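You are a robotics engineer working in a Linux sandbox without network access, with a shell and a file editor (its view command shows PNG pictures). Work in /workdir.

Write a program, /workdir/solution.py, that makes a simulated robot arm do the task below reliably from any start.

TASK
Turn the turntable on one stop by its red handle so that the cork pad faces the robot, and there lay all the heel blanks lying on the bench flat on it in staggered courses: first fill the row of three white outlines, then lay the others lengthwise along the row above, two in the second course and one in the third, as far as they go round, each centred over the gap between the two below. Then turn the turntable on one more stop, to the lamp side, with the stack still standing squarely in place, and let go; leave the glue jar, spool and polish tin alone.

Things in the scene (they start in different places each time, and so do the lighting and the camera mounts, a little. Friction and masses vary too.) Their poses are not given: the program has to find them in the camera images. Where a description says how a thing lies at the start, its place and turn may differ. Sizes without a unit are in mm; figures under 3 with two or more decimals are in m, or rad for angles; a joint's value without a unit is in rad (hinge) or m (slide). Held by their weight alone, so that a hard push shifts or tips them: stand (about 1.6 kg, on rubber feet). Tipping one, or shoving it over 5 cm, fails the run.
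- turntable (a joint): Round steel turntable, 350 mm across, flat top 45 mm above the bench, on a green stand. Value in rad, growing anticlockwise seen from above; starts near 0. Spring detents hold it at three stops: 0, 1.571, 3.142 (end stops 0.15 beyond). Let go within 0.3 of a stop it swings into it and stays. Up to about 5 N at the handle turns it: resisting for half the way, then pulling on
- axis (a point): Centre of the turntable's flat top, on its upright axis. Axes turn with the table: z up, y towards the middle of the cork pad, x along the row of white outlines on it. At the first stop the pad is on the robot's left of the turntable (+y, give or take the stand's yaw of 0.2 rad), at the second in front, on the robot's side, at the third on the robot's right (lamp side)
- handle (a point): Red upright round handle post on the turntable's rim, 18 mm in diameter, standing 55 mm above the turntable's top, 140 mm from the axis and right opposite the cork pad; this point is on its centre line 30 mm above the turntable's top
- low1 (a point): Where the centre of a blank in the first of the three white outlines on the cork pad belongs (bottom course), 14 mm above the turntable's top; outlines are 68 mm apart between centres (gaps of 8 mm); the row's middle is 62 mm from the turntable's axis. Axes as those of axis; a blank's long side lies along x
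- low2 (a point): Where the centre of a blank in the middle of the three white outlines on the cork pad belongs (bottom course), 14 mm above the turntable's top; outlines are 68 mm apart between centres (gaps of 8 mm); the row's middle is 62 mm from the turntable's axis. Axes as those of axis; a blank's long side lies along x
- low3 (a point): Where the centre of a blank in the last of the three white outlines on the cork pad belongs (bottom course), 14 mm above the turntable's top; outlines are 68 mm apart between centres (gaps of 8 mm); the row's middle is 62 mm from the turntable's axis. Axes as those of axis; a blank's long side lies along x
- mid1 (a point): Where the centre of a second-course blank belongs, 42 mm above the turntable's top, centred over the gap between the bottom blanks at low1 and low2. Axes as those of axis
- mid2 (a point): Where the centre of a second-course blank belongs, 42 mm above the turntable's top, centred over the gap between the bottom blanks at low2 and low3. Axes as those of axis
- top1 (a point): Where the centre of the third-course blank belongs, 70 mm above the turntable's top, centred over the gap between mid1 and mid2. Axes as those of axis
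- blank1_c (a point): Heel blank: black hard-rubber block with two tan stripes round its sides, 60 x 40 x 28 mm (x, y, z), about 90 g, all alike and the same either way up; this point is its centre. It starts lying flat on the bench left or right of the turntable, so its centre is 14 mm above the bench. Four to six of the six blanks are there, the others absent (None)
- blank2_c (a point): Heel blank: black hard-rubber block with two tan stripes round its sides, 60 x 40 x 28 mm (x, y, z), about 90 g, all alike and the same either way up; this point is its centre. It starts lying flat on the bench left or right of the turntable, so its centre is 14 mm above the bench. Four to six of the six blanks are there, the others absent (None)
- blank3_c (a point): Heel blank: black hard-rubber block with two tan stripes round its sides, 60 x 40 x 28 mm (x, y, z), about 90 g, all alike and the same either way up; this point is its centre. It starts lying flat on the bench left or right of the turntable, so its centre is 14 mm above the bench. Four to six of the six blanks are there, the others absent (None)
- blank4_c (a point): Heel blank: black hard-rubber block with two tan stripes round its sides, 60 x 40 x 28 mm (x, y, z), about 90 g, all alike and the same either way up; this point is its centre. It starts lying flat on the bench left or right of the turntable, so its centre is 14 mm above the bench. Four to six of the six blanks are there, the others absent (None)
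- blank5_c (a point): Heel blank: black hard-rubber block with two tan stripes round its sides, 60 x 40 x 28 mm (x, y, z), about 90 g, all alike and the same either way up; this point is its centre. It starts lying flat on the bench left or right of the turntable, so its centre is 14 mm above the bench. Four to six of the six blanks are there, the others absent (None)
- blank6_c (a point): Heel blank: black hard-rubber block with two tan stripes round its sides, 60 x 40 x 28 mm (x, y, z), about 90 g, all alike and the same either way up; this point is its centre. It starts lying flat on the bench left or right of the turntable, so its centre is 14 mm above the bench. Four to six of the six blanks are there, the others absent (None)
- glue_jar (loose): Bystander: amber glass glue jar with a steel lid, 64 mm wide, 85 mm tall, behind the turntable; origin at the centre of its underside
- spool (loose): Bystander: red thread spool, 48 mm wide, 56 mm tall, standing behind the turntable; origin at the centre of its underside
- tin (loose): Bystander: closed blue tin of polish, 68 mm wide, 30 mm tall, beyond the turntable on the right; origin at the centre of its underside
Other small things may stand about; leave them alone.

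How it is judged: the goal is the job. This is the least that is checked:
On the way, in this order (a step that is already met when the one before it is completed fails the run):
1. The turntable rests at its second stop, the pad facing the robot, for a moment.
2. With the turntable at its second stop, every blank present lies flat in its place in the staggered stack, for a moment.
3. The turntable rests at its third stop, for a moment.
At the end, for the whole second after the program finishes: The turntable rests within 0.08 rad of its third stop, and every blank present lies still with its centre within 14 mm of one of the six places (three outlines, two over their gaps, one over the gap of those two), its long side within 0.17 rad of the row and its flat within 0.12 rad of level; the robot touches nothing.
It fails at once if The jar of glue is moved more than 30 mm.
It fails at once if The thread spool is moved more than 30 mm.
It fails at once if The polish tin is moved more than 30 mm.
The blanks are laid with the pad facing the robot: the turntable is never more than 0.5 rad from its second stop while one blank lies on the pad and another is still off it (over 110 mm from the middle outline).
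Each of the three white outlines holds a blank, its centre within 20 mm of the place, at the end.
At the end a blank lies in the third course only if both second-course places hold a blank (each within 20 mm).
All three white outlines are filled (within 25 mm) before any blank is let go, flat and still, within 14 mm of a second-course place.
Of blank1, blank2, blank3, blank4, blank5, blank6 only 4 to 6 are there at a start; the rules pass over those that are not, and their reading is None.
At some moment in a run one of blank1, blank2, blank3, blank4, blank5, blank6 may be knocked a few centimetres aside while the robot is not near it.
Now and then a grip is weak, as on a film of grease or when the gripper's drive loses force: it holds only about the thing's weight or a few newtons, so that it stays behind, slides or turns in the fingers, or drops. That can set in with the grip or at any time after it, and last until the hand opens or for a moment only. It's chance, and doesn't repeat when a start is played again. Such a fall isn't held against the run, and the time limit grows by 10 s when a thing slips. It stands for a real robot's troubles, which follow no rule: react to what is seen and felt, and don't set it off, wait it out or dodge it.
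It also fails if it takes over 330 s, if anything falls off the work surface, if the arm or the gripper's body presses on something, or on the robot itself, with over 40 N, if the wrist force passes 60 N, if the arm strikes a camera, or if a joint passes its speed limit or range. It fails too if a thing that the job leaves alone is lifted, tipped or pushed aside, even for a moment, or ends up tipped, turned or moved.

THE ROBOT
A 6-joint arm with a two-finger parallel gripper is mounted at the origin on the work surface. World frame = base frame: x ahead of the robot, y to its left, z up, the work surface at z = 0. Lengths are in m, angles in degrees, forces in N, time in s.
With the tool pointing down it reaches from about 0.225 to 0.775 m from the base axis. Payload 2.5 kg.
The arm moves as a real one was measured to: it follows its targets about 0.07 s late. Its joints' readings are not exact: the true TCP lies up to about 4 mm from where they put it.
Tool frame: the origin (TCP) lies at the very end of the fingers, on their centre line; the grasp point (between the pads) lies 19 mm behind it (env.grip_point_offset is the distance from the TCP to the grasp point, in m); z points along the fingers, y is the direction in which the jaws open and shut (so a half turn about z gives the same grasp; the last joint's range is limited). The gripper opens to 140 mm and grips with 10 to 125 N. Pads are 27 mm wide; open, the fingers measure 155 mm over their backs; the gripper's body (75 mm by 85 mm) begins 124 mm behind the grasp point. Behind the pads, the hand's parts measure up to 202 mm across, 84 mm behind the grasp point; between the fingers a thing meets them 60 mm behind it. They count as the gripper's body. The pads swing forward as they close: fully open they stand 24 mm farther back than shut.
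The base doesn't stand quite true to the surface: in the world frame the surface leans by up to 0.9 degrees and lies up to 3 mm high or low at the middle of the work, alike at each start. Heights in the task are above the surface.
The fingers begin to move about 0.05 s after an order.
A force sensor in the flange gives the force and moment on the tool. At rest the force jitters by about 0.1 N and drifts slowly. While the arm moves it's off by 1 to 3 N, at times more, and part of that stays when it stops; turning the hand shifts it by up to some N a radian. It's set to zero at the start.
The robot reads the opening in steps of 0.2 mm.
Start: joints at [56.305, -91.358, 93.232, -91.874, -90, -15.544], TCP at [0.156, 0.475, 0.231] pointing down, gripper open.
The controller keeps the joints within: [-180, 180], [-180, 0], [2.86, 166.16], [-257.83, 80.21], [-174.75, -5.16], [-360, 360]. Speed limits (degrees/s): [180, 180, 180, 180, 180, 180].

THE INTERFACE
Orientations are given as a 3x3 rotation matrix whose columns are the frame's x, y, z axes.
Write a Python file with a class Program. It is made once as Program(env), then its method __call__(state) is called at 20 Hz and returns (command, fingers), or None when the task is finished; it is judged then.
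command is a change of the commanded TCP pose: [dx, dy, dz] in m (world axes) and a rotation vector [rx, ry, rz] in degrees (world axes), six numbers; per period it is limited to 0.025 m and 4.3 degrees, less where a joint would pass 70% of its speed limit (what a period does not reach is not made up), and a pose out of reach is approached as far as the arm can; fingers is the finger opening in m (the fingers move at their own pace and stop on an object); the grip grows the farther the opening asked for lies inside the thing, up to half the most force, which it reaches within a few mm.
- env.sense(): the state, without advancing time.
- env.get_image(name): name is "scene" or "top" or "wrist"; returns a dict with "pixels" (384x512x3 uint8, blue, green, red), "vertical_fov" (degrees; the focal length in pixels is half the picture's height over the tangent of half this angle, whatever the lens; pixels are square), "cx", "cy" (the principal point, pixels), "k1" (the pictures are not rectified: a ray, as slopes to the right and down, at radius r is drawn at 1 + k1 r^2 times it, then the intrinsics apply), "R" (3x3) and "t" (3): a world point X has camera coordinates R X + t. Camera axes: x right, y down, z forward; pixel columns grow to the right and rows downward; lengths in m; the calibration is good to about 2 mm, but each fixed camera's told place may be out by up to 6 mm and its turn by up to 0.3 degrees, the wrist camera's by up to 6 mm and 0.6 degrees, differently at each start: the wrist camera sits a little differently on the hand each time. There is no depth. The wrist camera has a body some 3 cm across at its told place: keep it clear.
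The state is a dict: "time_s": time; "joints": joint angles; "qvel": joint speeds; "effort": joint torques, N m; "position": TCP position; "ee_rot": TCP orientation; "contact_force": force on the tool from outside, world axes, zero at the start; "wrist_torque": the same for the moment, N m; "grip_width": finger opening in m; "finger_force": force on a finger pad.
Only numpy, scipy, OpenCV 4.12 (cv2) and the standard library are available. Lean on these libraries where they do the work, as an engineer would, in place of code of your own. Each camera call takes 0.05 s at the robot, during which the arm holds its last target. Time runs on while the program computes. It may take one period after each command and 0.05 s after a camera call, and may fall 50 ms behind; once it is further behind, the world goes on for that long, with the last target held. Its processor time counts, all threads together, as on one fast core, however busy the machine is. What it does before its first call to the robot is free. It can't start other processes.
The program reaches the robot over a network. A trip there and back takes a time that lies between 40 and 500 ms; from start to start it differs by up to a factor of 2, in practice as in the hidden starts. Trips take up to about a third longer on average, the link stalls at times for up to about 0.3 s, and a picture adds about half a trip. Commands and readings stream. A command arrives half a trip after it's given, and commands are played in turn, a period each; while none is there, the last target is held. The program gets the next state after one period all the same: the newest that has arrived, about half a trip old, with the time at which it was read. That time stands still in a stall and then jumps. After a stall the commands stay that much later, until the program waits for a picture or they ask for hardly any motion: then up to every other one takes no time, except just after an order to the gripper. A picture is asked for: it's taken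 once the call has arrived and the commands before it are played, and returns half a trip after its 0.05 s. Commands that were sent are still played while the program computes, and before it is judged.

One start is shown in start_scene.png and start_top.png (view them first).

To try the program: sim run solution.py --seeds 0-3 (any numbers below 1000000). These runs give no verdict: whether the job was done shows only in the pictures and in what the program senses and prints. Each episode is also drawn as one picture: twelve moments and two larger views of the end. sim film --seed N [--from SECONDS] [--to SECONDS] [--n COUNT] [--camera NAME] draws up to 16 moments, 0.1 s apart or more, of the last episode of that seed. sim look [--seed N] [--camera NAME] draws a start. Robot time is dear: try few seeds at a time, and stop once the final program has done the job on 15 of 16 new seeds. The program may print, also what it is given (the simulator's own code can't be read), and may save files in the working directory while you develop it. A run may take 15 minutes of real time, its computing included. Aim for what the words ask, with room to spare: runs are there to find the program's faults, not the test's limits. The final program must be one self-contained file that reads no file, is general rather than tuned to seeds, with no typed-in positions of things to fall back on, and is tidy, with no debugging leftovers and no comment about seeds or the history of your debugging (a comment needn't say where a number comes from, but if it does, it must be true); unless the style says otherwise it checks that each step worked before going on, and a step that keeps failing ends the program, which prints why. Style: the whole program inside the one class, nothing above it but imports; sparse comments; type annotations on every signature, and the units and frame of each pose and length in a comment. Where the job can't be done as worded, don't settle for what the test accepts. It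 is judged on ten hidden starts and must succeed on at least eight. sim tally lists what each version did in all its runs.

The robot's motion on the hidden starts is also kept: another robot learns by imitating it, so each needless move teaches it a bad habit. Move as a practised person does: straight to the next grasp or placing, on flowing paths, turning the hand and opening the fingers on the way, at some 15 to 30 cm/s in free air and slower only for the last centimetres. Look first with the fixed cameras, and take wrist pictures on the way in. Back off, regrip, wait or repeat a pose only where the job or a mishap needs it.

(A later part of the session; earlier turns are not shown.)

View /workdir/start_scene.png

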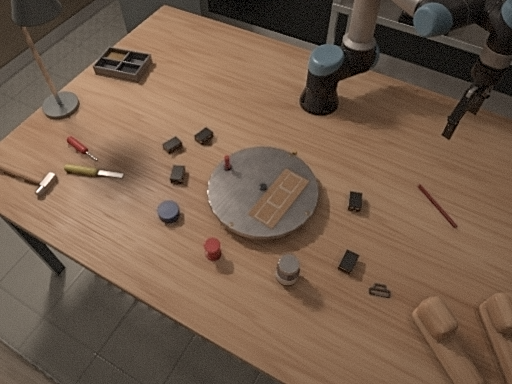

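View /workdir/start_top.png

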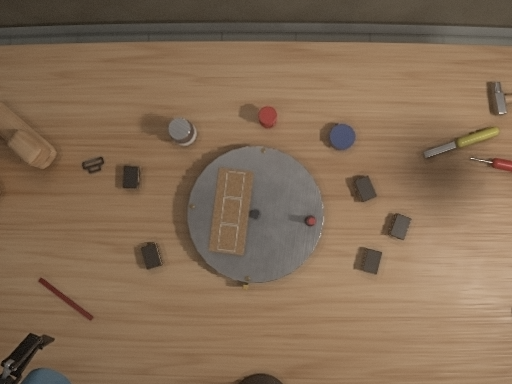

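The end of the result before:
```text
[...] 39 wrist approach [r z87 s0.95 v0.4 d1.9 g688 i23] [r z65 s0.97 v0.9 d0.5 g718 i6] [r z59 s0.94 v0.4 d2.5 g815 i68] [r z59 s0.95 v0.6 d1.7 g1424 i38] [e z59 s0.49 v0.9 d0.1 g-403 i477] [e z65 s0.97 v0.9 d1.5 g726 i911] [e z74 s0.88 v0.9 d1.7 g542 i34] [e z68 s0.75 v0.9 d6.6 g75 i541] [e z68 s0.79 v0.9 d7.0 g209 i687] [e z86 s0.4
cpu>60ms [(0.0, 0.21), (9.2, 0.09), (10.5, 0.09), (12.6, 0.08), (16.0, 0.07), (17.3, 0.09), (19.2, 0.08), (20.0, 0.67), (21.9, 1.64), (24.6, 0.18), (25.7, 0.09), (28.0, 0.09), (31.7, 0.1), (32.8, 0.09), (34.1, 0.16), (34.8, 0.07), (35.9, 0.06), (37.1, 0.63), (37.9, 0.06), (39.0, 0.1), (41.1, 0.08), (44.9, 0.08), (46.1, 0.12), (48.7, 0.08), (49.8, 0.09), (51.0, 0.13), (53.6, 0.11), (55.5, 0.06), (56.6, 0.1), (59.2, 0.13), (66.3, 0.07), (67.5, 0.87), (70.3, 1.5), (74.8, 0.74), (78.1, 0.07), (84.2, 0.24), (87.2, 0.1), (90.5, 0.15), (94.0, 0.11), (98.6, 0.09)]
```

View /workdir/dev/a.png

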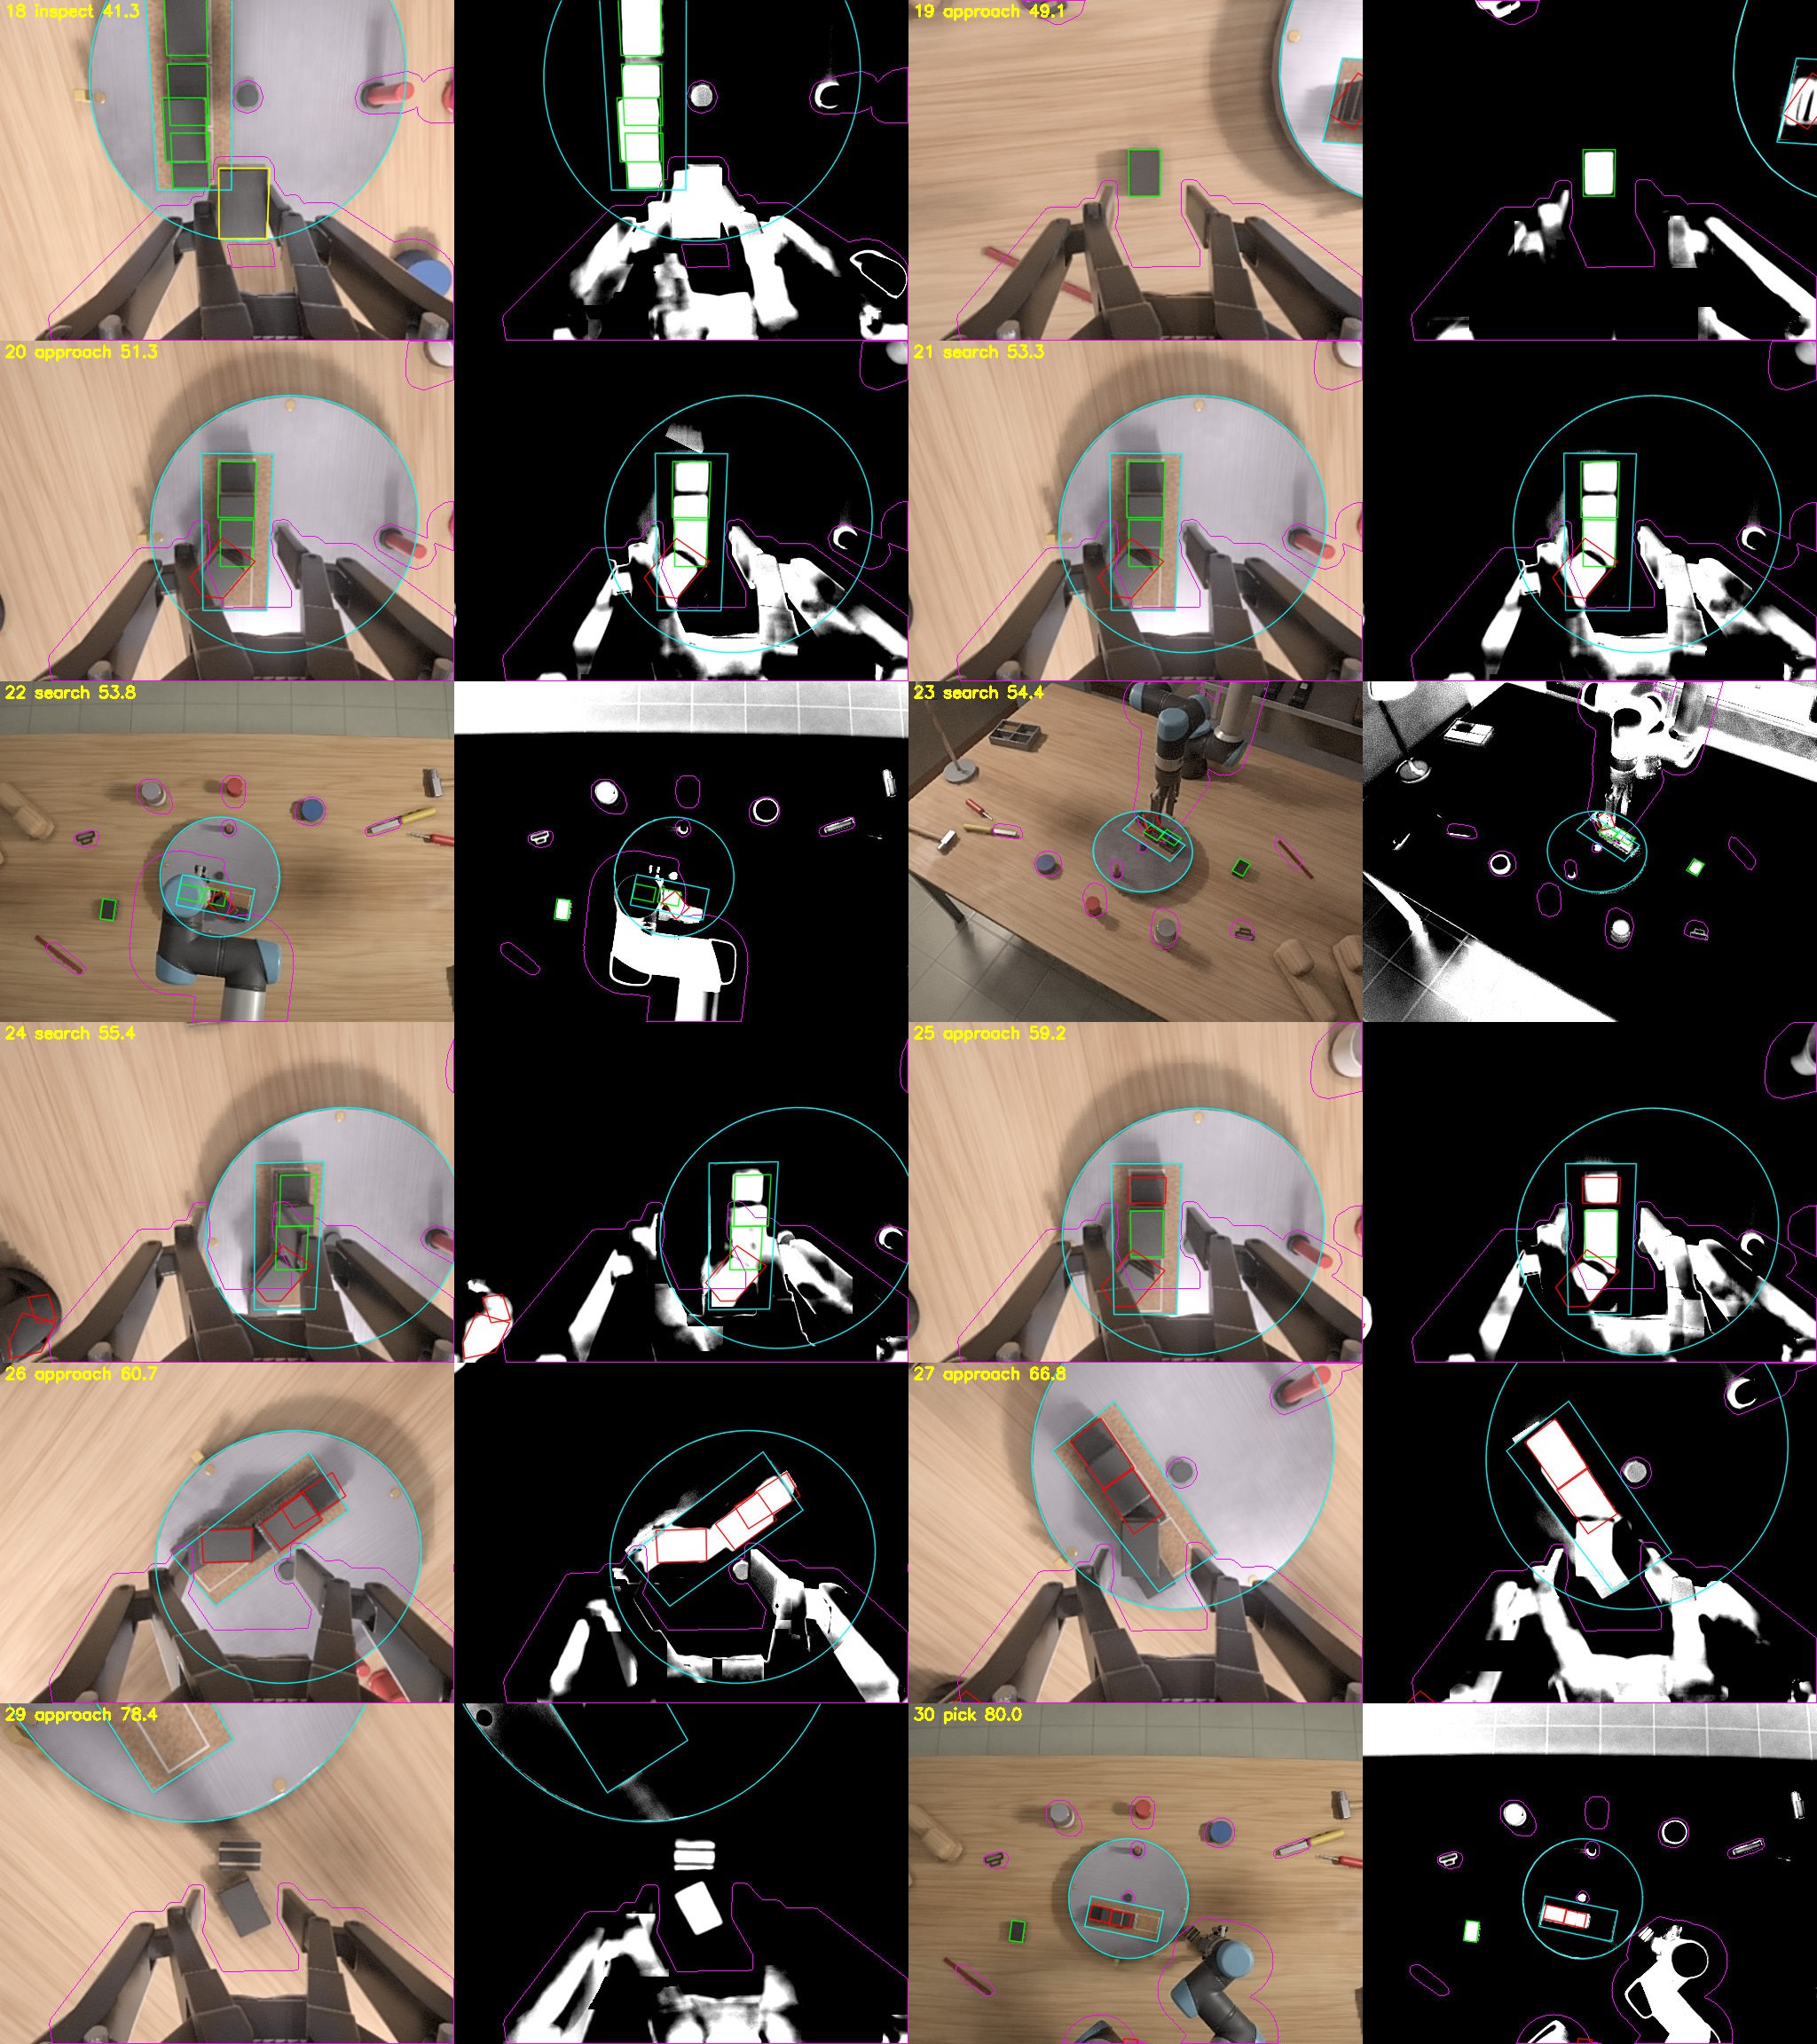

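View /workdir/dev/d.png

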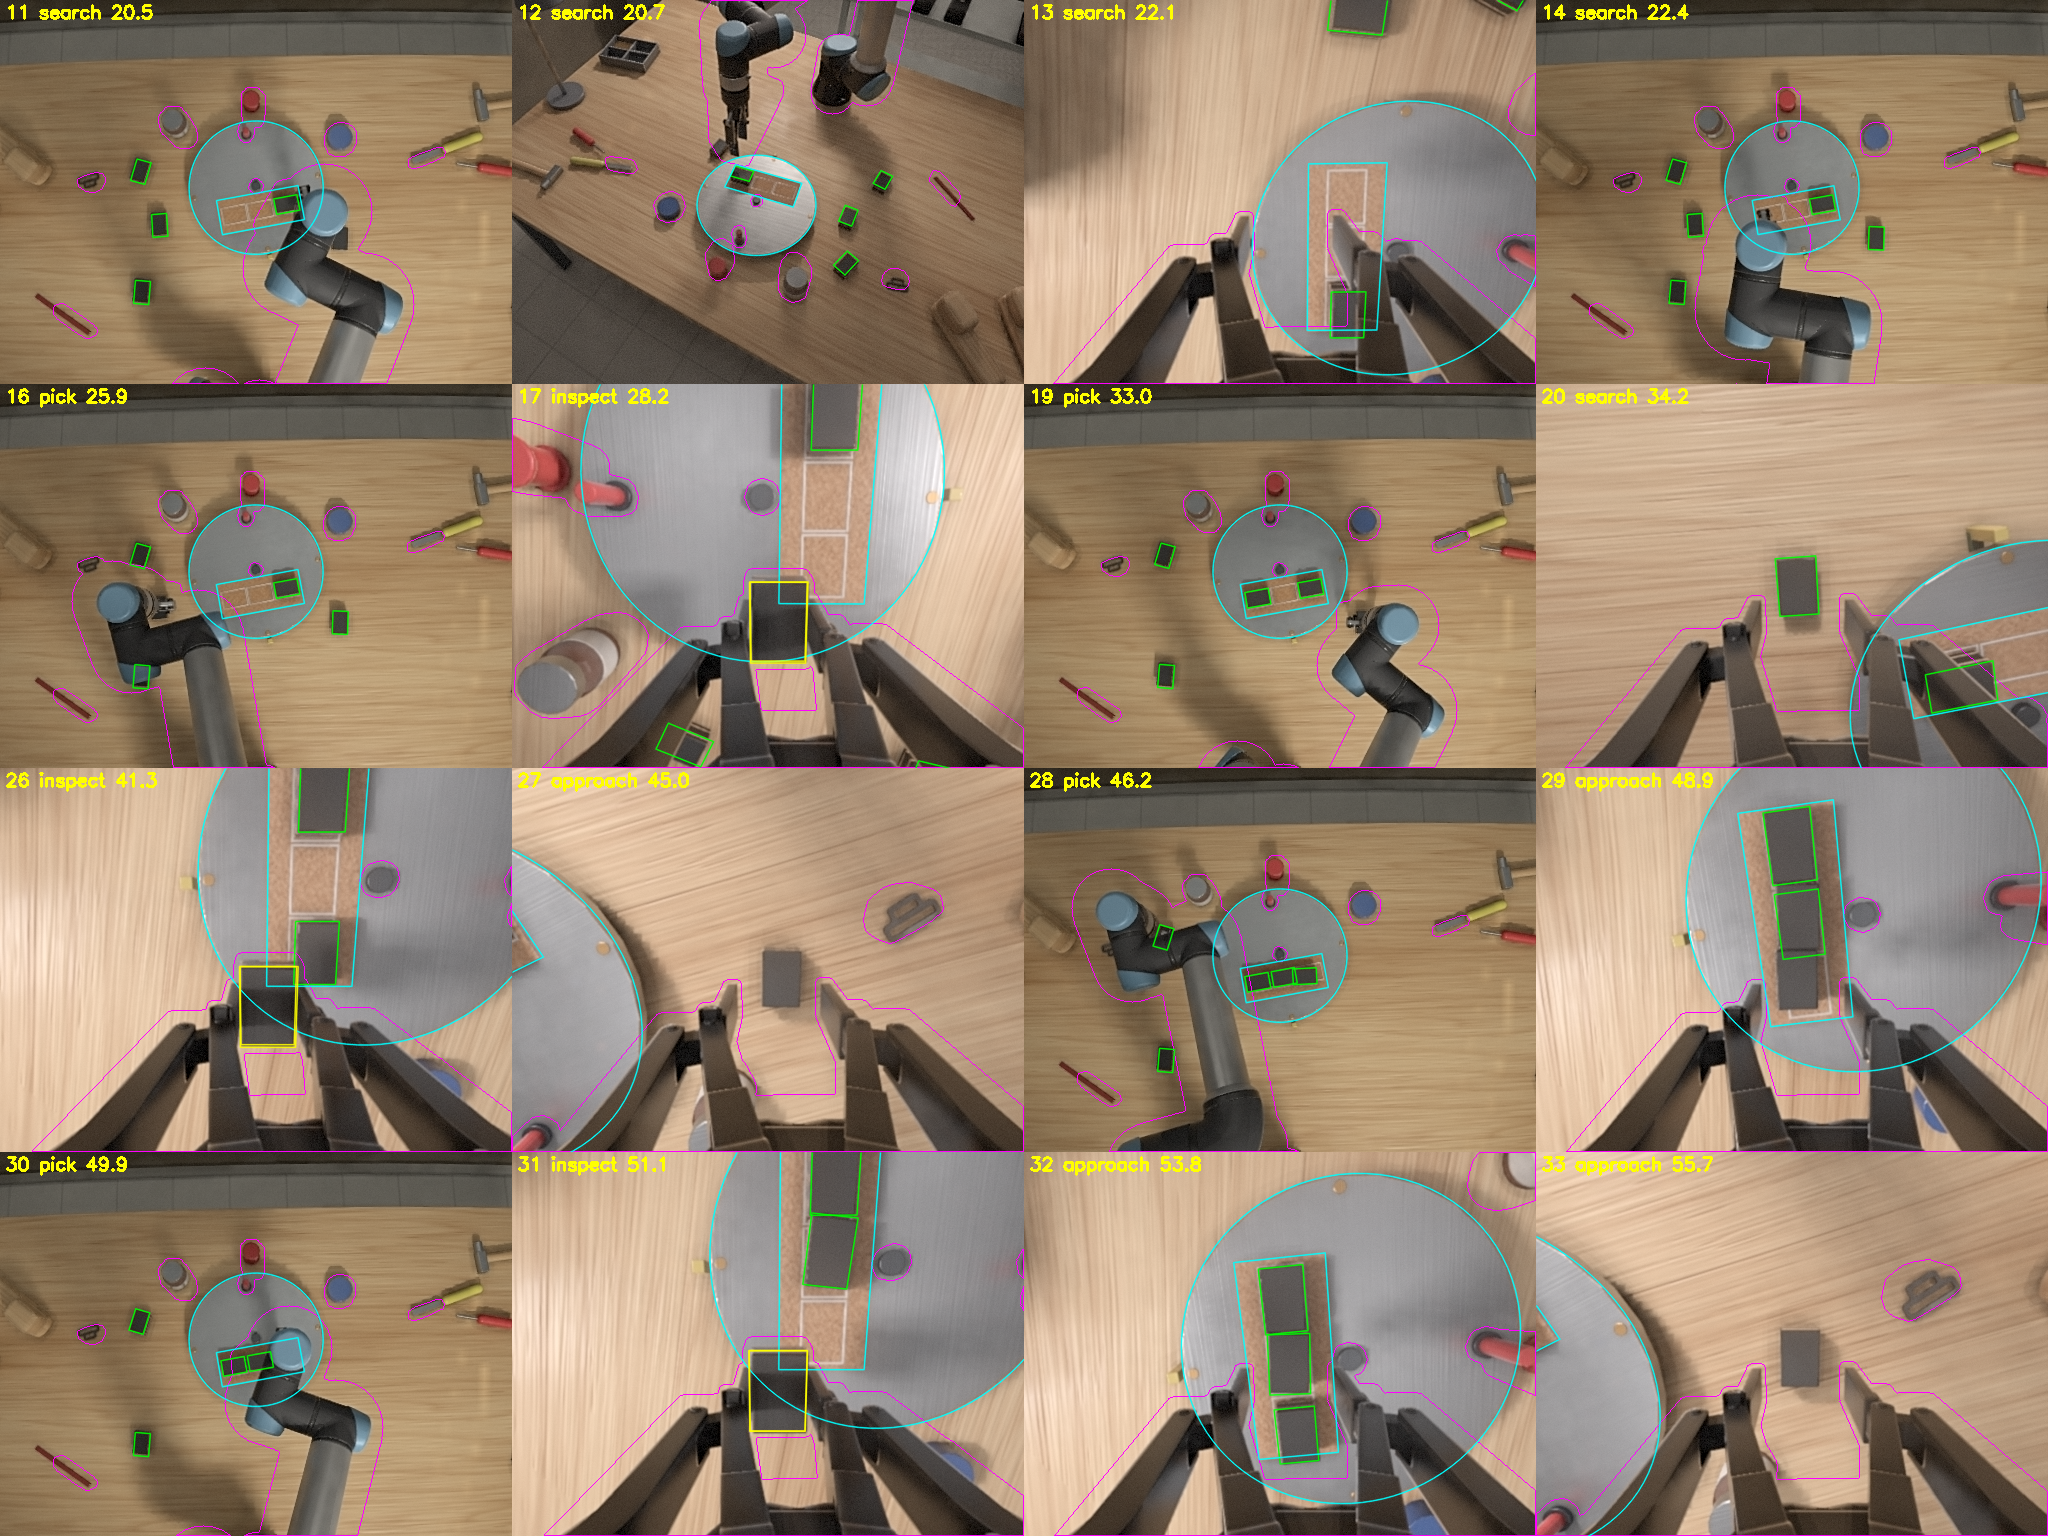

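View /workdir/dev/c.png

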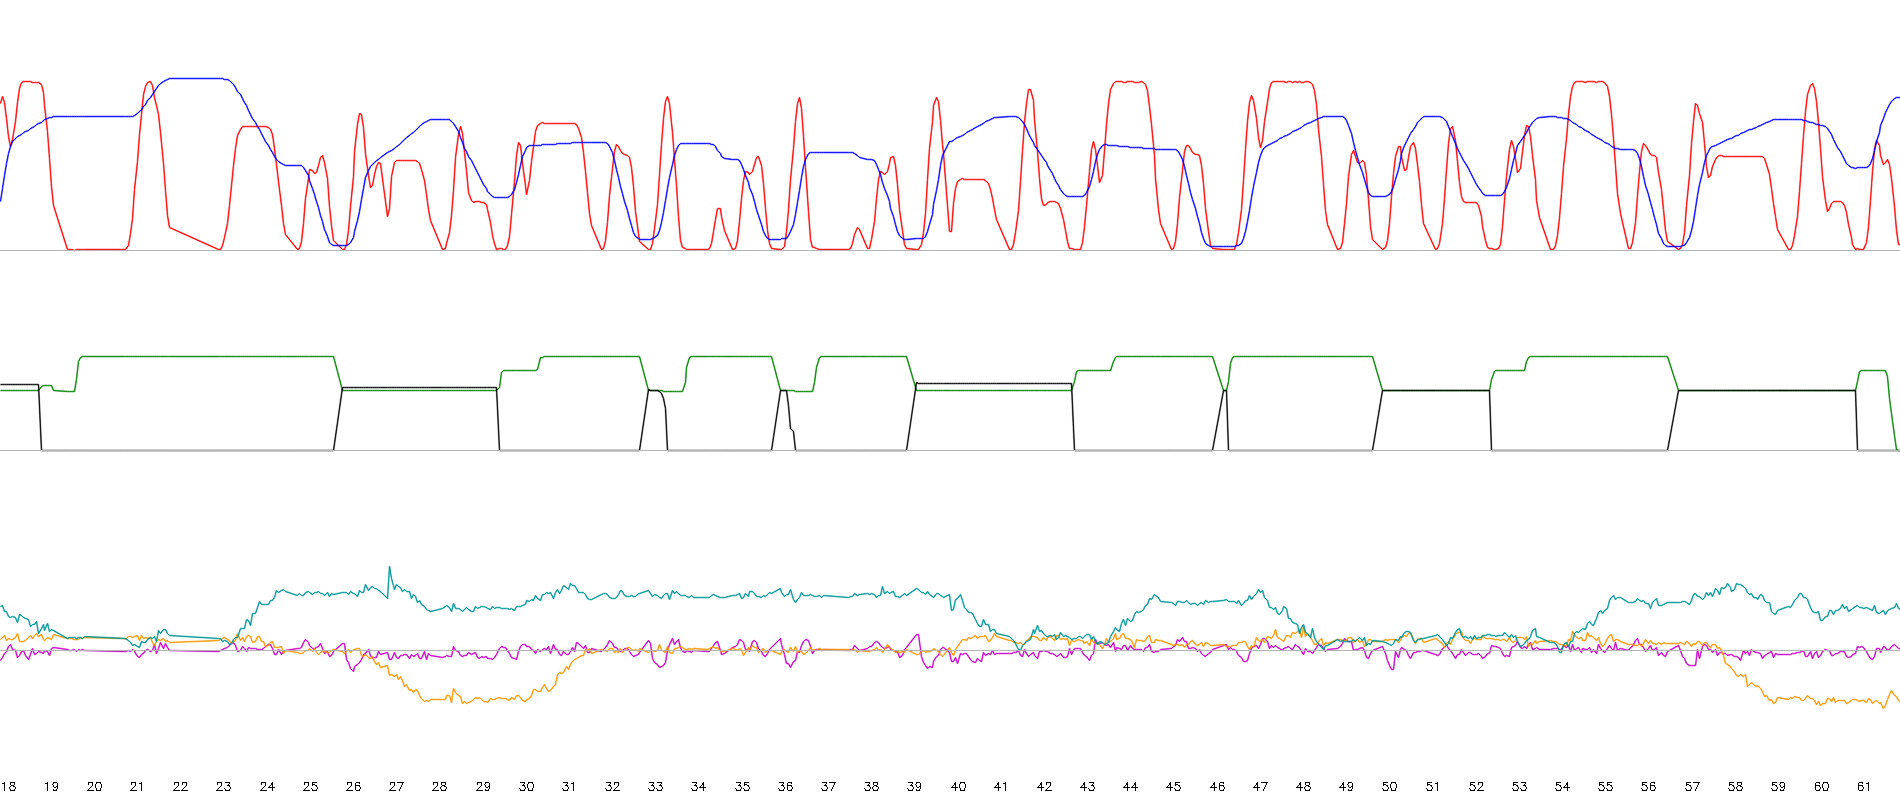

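```bash
cd /workdir; PYTHONPATH=dev python3 - <<'E'
from ed import edit
edit([
(("    def refresh(","    def find_blank("),'''    def refresh(self, view: Record, wanted: int) -> None:
        """Checks the known blanks against a new picture, and looks for missing or displaced ones."""
        self.recent = [view] + self.recent[:2]
        fits = {blank: self.check(view, blank) for blank in self.blanks}
        settled: list[Program.Blank] = []
        # The worst mismatch is put right first, as it may account for those of its neighbours.
        while doubts := [blank for blank, fit in fits.items() if fit.doubt and blank not in settled]:
            blank = doubts[int(np.argmax([fits[b].doubt for b in doubts]))]
            place, known = blank.pose[:3, 3], list(self.blanks)
            self.revise(view, blank, fits[blank])
            settled += [blank] + [b for b in self.blanks if b not in known]
            fits = {b: fits[b] if b in fits and np.linalg.norm(b.pose[:3, 3] - place) > 0.11 else self.check(view, b)
                    for b in self.blanks}
        laid = self.filled().values()
        for blank, fit in fits.items():
            blank.close_up = fit.close_up
            if fit.close_up and blank not in laid and self.alike(fit.pose, blank.pose, 0.012):
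                blank.pose = fit.pose
        # A blank that nothing accounts for replaces the least evident one near it.
        for pixel in self.blobs(view, 1, 0.5) if len(self.blanks) == wanted else ():
            extra = [fit for fit in self.explain([view], pixel) if fit.gain > 700e-6 and fit.score > 0.75
                     and fit.seen > 0.6 and self.overhead(view, fit.pose)]
            near = {b: fits[b].gain for b in self.blanks if extra and fits[b].gain < min(1000e-6, extra[0].gain)
                    and not self.covered(b) and np.linalg.norm(b.pose[:2, 3] - extra[0].pose[:2, 3]) < 0.12}
            if near:
                self.blanks.remove(min(near, key=near.get))
                self.recent = [view]
        while len(self.blanks) < wanted and self.find_blank(self.recent):
            pass

    def check(self, view: Record, blank: Blank) -> Record:
        """Refits a known blank; the doubt is the area (m^2) that speaks against its pose, if that is telling."""
        wrist, raised = view.name == "wrist", blank.pose[2, 3] > self.TABLE_TOP + self.SIZE[2] + 0.01
        if not self.overhead(view, blank.pose):
            return Record(pose=blank.pose, gain=0.0, doubt=0.0, close_up=False)
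        along = np.outer([-0.036, -0.018, 0.018, 0.036], np.r_[self.table_frame(self.table)[:3, 0], 0.0])
        others = [b for b in self.blanks if b is not blank]
        fit = self.fit_blank([view], blank.pose, others, starts=along if wrist and raised else ())
        fit.close_up = wrist and fit.seen > 0.7
        fit.good = (fit.score > 0.88 and fit.gain > (200e-6 if raised else 1400e-6 * fit.seen) and fit.seen > 0.3
                    and not self.clashes(fit.pose, others, 0.3))
        moved = not self.alike(fit.pose, blank.pose) and fit.improvement > (450e-6 if wrist else 900e-6)
        absent = fit.gain - fit.improvement < -250e-6 or (fit.misfit > 450e-6 and fit.score < 0.6)
        unclear = fit.close_up and not (blank.sure and fit.good) and blank not in self.filled().values()
        fit.doubt = max(fit.improvement, fit.misfit, 1e-6) if moved or absent or unclear else 0.0
        return fit

    def revise(self, view: Record, blank: Blank, fit: Record) -> None:
        """Follows a blank that has moved, or else identifies it anew."""
        if blank.sure:
            self.recent = [view]  # Older pictures may be from before a knock.
        if blank.sure and fit.good or self.covered(blank):
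            blank.pose, blank.sure = fit.pose, blank.sure and fit.good
        else:
            self.blanks.remove(blank)
            self.find_blank(self.recent, [blank.pose])

    @staticmethod
    def overhead(view: Record, pose: np.ndarray) -> bool:
        """Whether a camera looks down on a blank steeply enough to tell its top from its sides."""
        sightline = view.camera[:3, 3] - pose[:3, 3]
        return np.hypot(*sightline[:2]) < 0.55 * sightline[2]

'''),
(("    def find_blank(","        fits = [fit for fit in fits if fit.seen > 0.6"),'''    def find_blank(self, views: Sequence[Record], near: Sequence[np.ndarray] = ()) -> bool:
        """Adds the blank that best explains some pictures, seeking it in the first and near the given poses."""
        view = views[0]
        fits = [fit for pixel in self.blobs(view, 2, 0.3) for fit in self.explain(views, pixel)]
        if view.name == "wrist" and not any(fit.gain > 800e-6 * len(views) and fit.score > 0.85 for fit in fits):
            # On the stack little of a blank stands out.
            for pose in list(near) or [self.slot_pose(slot) for slot in self.vacant()]:
                top = self.top(pose)
                if (view.bridged * view.known)[self.silhouettes(view, [top])].sum() > 800:
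                    fits += self.explain(views, self.project(view, top.mean(0)))
'''),
("self.flat(pose) and alone.score > 0.9, close_up))","self.flat(pose) and alone.score > 0.9 and alone.gain > 300e-6, close_up))"),
("for blank in self.blanks if self.alike(blank.pose, place))","for blank in self.blanks if blank.sure and self.alike(blank.pose, place))"),
("    def alike(a: np.ndarray, b: np.ndarray) -> bool:","    def alike(a: np.ndarray, b: np.ndarray, within: float = 0.008) -> bool:"),
("min() > np.cos(0.11)","min() > np.cos(0.11 * within / 0.008)"),
("b[:3, 3]) < 0.008)","b[:3, 3]) < within)"),
("    def clashes(self, pose: np.ndarray, others: Sequence[Blank]) -> bool:","    def clashes(self, pose: np.ndarray, others: Sequence[Blank], share: float = 0.15) -> bool:"),
("self.overlap(b.pose, pose) > 0.15 for","self.overlap(b.pose, pose) > share for"),
("and np.hypot(*pose[:2, 3]) < 0.77 and abs(pose[1, 3]) < 0.52","and 0.22 < np.hypot(*pose[:2, 3]) < 0.78 and abs(pose[1, 3]) < 0.52"),
('''        for name in ("wrist", "top", "scene"):
            self.refresh(self.observe(name), self.count)
            if len(self.blanks) == self.count:
                return
''','''        if self.look_for_blanks() or (self.find_blank([self.observe("scene")]) and len(self.blanks) == self.count):
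            return
'''),
('''            for name in ("wrist", "top"):
                self.refresh(self.observe(name), self.count)
                if len(self.blanks) == self.count:
                    return
''','''            if self.look_for_blanks():
                return

    def look_for_blanks(self) -> bool:
        for name in ("wrist", "top"):
            self.refresh(self.observe(name), self.count)
            if len(self.blanks) == self.count:
                return True
        return False
'''),
(("    def approach(","    def pick("),'''    def approach(self, plan: Record) -> Steps:
        """Flies over a blank; gives the plan as corrected by the wrist camera, if it still holds."""
        if not (self.recent and self.ready(plan)):
            yield from self.travel(plan.grip[:2], plan.grip[3], max(plan.opening, 0.062), floor=plan.grip[2] + 0.08)
            self.refresh(self.observe("wrist"), self.count)
            if len(self.blanks) < self.count or len(self.filled()) == self.count:
                return None
            plan = self.choose()
        return plan if self.ready(plan) else None

    def ready(self, plan: Record) -> bool:
        offset = plan.grip - self.posture
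        return plan.blank.close_up and plan.margin > 0.0015 and np.hypot(*offset[:2]) < 0.05 and abs(offset[3]) < 0.5

'''),
("            plan = self.grasp(blank, axis, points)\n","            plan = self.grasp(blank, axis, points)\n            plan.grip[3] = self.nearest_yaw(plan.grip[3])\n"),
("0.1 * abs(self.nearest_yaw(plan.grip[3]) - self.posture[3])","0.1 * abs(plan.grip[3] - self.posture[3])"),
('''            print("The fingers met something on the way down.")
''','''            print("The fingers met something on the way down.")
            tips = [(-self.tip_setback(plan.opening), 0.007, plan.opening / 2, plan.opening / 2 + self.FINGER_THICKNESS)]
            self.snags += [self.apply(self.hand(self.posture), self.loft(tips, side)) for side in (-1, 1)]
'''),
("        pose = np.linalg.inv(self.hand(grip)) @ blank.pose  # m, tool frame\n","        self.snags = []\n        pose = np.linalg.inv(self.hand(grip)) @ blank.pose  # m, tool frame\n"),
("        self.count = 0\n","        self.count = 0\n        self.snags: list[np.ndarray] = []  # points where the fingers met something unseen\n"),
("self.posts() + self.bystanders)\n\n    def clearance","self.posts() + self.bystanders + self.snags)\n\n    def clearance"),
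("        edges = np.r_[top, points[:, 2] if plan.margin < self.ROOMY else []]\n",
'''        edges = np.r_[top, points[:, 2] if plan.margin < self.ROOMY else []]
        if not plan.blank.sure and plan.grip[2] > self.TABLE_TOP:  # A heap may hold more than is made out.
            courses = self.TABLE_TOP + self.SIZE[2] * np.arange(1, 4)
            edges = np.r_[edges, courses[(courses > plan.grip[2]) & (courses < route[0][0][2] + 0.02)]]
            route = [(at(max(route[0][0][2], edges.max() + 0.01)), self.FAST)]
'''),
(("        fit = self.fit_blank([view], expected, self.blanks, free=(0, 1, 2))","        # If a blank gripped afresh"),'''        level, free = (self.fit_blank([view], expected, self.blanks, free=axes, passes=1) for axes in ((0, 1), (0, 1, 2)))
        drift, slide = ((to_tool @ fit.pose - held.pose)[:3, 3] for fit in (level, free))  # m, tool frame
        # A blank that sinks in the fingers both looks smaller and seems to drift towards the camera.
        sag = min(slide[2] - 0.003, drift[0] * abs(self.mount[2, 3] / self.mount[0, 3]))
        square = free.score > 0.6 and abs(slide[0]) < 0.012 and abs(slide[2]) < 0.025
        if square and sag > 0.004:
            print(f"The blank has slid {sag * 1000:.0f} mm in the fingers.")
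            held.pose[:3, 3] += [slide[0], slide[1], sag]
        elif square and free.score > 0.8:
            held.pose[:3, 3] += drift
'''),
])
edit([("if 'passes' not in k: s.shots","if k.get('passes',1)==1 and sys._getframe(1).f_code.co_name!='fit_blank': s.shots"),("f=s.shots[-1]['fits'][0]","f=s.shots[-1]['fits'][1]")],'dev/rec.py')
edit([("if 'passes' not in k and r.seen>.15","if sys._getframe(1).f_code.co_name!='fit_blank' and r.seen>.15"),("q=restore(s,'before')","q=restore(s,'before'); q.recent=[]")],'dev/replay.py')
E
python3 dev/replay.py 194 "[(19,20,21,25,26,27)]" | cut -c1-900;  cp dev/a.png dev/b.png; python3 dev/replay.py 2568 "[(17,18),19]" | cut -c1-500; python3 dev/replay.py 8891 "[(28,29),37,38]" | cut -c1-500
cat > dev/margins.py <<'E'
from off0 import *
# margins of the checks on laid blanks, in views where nothing was changed
R=[]
for n in sys.argv[1:]:
  for i,s in enumerate(load(n)):
    if s['by'] in('pick','inspect','approach','view_table') and 'after' in s:
        if len(s['after']['blanks'])<len(s['before']['blanks'])-(s['by']=='approach'): continue
        p=restore(s,'before'); H=np.linalg.inv(p.hand(s['posture']))@s['fits'][0]['start'] if s['by']=='inspect' else None
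        v=p.observe(s['name'],H)
        if H is not None: v.known&=~p.silhouettes(v,[p.corners(v.hand@H)],.004)
        for k,b in p.filled().items():
            f=p.check(v,b)
            if hasattr(f,'seen') and f.seen>0:
                d=np.linalg.norm((f.pose-b.pose)[:3,3])*1e3
                if f.doubt or f.gain-f.improvement<0 or f.improvement>(300e-6 if s['name']=='wrist' else 600e-6) or f.score<.8 and f.misfit>250e-6: print(n,i,s['by'],k,'d%.1f s%.2f v%.2f g%d i%d m%d'%(d,f.score,f.seen,f.gain*1e6,f.improvement*1e6,f.misfit*1e6),'DOUBT' if f.doubt else '')
                if s['by']=='view_table': R.append(d)
print(np.round(R,1))
E
python3 dev/margins.py 11811 24766 7047 31946 8891 2568
```

View /workdir/dev/b.png

```text
19 approach 0.08s [c z14 s0.95 v0.9 g1881 i5] => 6 [0, 1, 2, 3, 4] [[403, 364, 14]]
20 approach 1.42s [c z59 s0.99 v0.5 g1335 i22] [c z87 s-0.20 v0.4 g273 i332] [c z87 s0.95 v0.9 g316 i102] [f z96 s0.78 v0.7 g666 i38] [c z59 s0.99 v0.5 g1335 i22] [c z87 s0.97 v0.9 g313 i103] [c z96 s0.78 v0.7 g661 i39] [c z87 s0.97 v0.9 g313 i103] [c z96 s0.96 v0.7 g554 i64] [e z68 s0.67 v0.8 g751 i378] [e z68 s0.77 v0.6 g734 i338] [e z65 s0.43 v0.9 g733 i676] [e z68 s0.82 v0.7 g719 i698] [e z86 s0.53 v0.8 g719 i785] => 6 [1, 2] [[403, 364, 14], [401, -14, 59], [451, 77, 87], [427, 21, 97]]
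21 search 0.10s [c z59 s1.00 v0.5 g1317 i27] [c z87 s0.97 v0.9 g304 i0] [c z96 s0.96 v0.7 g554 i62] => 6 [1, 2] [[403, 364, 14], [401, -14, 59], [451, 77, 87], [427, 21, 97]]
25 approach 0.07s [c z59 s0.99 v0.5 g1252 i6] [c z87 s0.97 v0.8 g388 i18] => 6 [1, 2] [[403, 364, 14], [401, -14, 59], [450, 76, 87], [427, 21, 97]]
26 approach 2.67s [c z59 s0.84 v0.6 g1354 i223] [c z59 s0.95 v0.4 g1077 i9] [c z87 s0.99 v0.9 g625 i35] [c z96 s0.90 v0.9 g554 i156] [f z86 s0.80 v0.9 g466 i89] [c z59 s0.84 v0.4 g1042 i44] [c z59 s0.95 v0.2 g536 i74] [c z59 s0.95 v0.4 g1077 i9] [c z87 s0.98 v0.9 g625 i35] [c z86 s0.81 v0.9 g475 i7] [e z68 s0.97 v0.9 g1644 i1029] [e z68 s0.95 v0.9 g1585 i1061] [e z74 s0.91 v0.9 g1517 i336] [e z68 s0.88 v0.9 g1481 i3233] [e z65 s0.86 v0.8 g1376 i270] => 6 [1, 2] [[403, 364, 14], [402, -14, 59], [450, 77, 87], [410, 19, 87]]
27 approach 9.06s [c z59 s0.98 v0.6 g1397 i166] [c z59 s0.82 v0.3 g499 i35] [c z59 s0.97 v0.4 g1215 i41] [c z87 s0.98 v0.9 g498 i104] [c z86 s0.82 v0.8 g787 i5] [f z86 s0.90 v0.9 g954 i31] [c z59 s0.98 v0.5 g1162 i141] [c z59 s0.96 v0.2 g497 i27] [c z59 s0.97 v0.4 g1215 i41] [c z87 s0.98 v0.9 g499 i104] [c z86 s0.90 v0.9 g926 i8] [e z86 s0.87 v0.9 g1952 i310] [e z68 s0.87 v0.9 g1886 i366] [e z65 s0.81 v0.9 g1875 i1905] [e z68 s0.87 v0.9 g1841 i295] [e z65 s0.76 v0.9 g1747 i280] => 6 [1, 2] [[403, 364, 14], [401, -13, 59], [451, 76, 87], [411, 18, 87]]
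17 pick 1.25s [c z59 s0.83 v1.0 g2673 i112] [c z59 s0.81 v0.8 g1953 i603] [c z59 s0.97 v0.6 g1239 i40] [c z87 s0.86 v1.0 g804 i485] [f z86 s0.95 v1.0 g1213 i0] [e z86 s0.95 v1.0 g1213 i1153] [e z64 s0.96 v1.0 g1192 i1524] [e z64 s0.96 v1.0 g1192 i904] [e z86 s0.94 v1.0 g1172 i1905] [e z92 s0.96 v1.0 g1148 i1473] => 4 [0, 1, 2] [[464, 43, 87]]
18 inspect 0.63s [< z138 s0.99 v0.8 g2026 i14] [< z136 s0.99 v0.8 g2028 i16] [c z59 s0.99 v0.6 g1661 i56] [c z59 s0.94 v0.4 g980 i24] [c z59 s0.98 v0.8 g1943 i179] [c z86 s0.69 v0.9 g69 i168] [f z68 s0.97 v1.0 g1577 i2] [c z59 s0.99 v0.7 g2142 i61] [c z59 s0.97 v0.9 g2425 i22] [c z59 s0.98 v0.8 g1943 i179] [c z68 s0.97 v1.0 g1590 i2] [e z68 s0.97 v1.0 g1353 i582] [e z68 s0.96 v0.9 g1328 i578] [e z68 s0.96 v1.0 g1304 i2188] [e z65 s0.92 v0.9 g1238 i533] [e z65 s0.92 v0.9 g1209 i1863] => 4 [0, 1, 
19 approach 1.66s [c z59 s0.95 v0.4 g1194 i25] [c z59 s0.99 v0.5 g1277 i57] [c z87 s0.85 v0.9 g-274 i412] [c z87 s0.97 v0.9 g633 i202] [f z65 s0.98 v0.9 g936 i0] [c z59 s0.99 v0.5 g1277 i57] [c z59 s0.99 v0.9 g2317 i20] [c z87 s0.97 v0.9 g633 i202] [c z65 s0.98 v0.9 g936 i0] [e z65 s0.98 v0.9 g896 i1839] [e z65 s0.98 v0.9 g891 i876] [e z68 s0.94 v0.7 g692 i2072] [e z68 s0.93 v0.7 g670 i2094] [e z92 s0.89 v0.9 g615 i674] => 5 [0, 1, 2, 4] [[444, 48, 65]]
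28 pick 0.14s [c z14 s0.99 v1.0 g2360 i326] [c z59 s0.97 v0.8 g1876 i1070] [c z59 s0.99 v0.9 g2127 i92] [c z59 s0.85 v1.0 g2567 i16] [c z59 s0.97 v0.8 g1876 i0] [c z59 s0.98 v1.0 g2294 i180] => 4 [1, 2] [[319, 301, 14], [529, -64, 59]]
29 approach 0.97s [c z59 s0.95 v0.8 g1645 i128] [c z59 s0.94 v0.9 g2607 i11] [c z59 s0.97 v0.9 g2300 i308] [e z65 s0.94 v1.0 g13 i969] [e z74 s0.92 v1.0 g-46 i357] [e z92 s0.92 v1.0 g-87 i942] [e z103 s0.89 v1.0 g-129 i345] [e z96 s0.86 v1.0 g-475 i1082] => 4 [1, 2] [[319, 301, 14], [527, -64, 59]]
37 pick 0.85s [c z59 s0.97 v1.0 g2408 i26] [c z59 s0.97 v0.7 g1518 i21] [c z59 s0.96 v0.5 g1166 i83] [c z87 s0.94 v1.0 g315 i106] [f z68 s0.97 v1.0 g1129 i0] [e z68 s0.97 v1.0 g959 i650] [e z68 s0.97 v1.0 g957 i647] [e z64 s0.96 v1.0 g925 i659] [e z64 s0.96 v1.0 g924 i578] [e z96 s0.97 v1.0 g916 i647] => 4 [0, 1, 2] [[499, -51, 69]]
38 inspect 1.02s [< z137 s0.96 v0.8 g1815 i1] [< z128 s0.99 v0.8 g1889 i73] [c z59 s0.99 v0.9 g2223 i139] [c z59 s0.98 v0.8 g2103 i78] [c z59 s0.99 v0.6 g1917 i47] [c z68 s0.71 v1.0 g456 i220] [f z65 s0.99 v0.9 g1357 i0] [c z59 s0.99 v0.9 g2223 i139] [c z59 s0.98 v0.9 g2432 i89] [c z59 s0.99 v0.8 g2211 i73] [c z65 s0.99 v0.9 g1357 i0] [e z65 s0.99 v0.9 g1311 i2137] [e z65 s1.00 v0.9 g1295 i1483] [e z75 s0.81 v0.9 g890 i12] [e z92 s0.90 v0.9 g867 i1189] [e z74 s0.89 v0.9 g781 i954] => 4 [0, 1, 2]
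24766 23 view_table 1 d0.3 s0.11 v0.03 g-81 i0 m82 
7047 14 pick 0 d0.3 s0.77 v1.01 g2687 i2 m559 
7047 16 approach 2 d25.8 s0.96 v0.95 g2706 i3558 m113 DOUBT
31946 24 inspect 1 d4.9 s0.98 v0.94 g2526 i480 m44 
31946 28 view_table 4 d48.1 s0.90 v0.95 g-87 i607 m264 DOUBT
8891 28 pick 0 d17.5 s0.97 v0.81 g1876 i1070 m52 DOUBT
8891 29 approach 1 d6.7 s0.97 v0.94 g2300 i308 m66 
8891 31 inspect 1 d8.1 s0.98 v0.94 g2348 i614 m55 DOUBT
8891 46 view_table 1 d0.6 s0.38 v0.06 g-89 i0 m110 
2568 17 pick 1 d20.2 s0.81 v0.81 g1953 i603 m375 
2568 18 inspect 3 d34.0 s0.82 v0.77 g-157 i566 m355 DOUBT
[ 1.5  4.2  3.   1.4  1.9  4.6  2.   1.3  1.2  0.3  3.2  2.3  0.9  1.8  1.9  3.8  2.2  0.8  1.6  1.5  5.3  2.   0.6  2.2  1.9  5.8  2.2  0.1  1.8  0.3  1.   2.1 48.1  1.5  0.1  1.   2.1  0.9  2.
  0.6  1.8  2.3  1.7  3.   0.8  1.3  1.8  1.6  4.5  0.6  0.5  1.6  1.4  0.9  2.   3.1  1.5]
```

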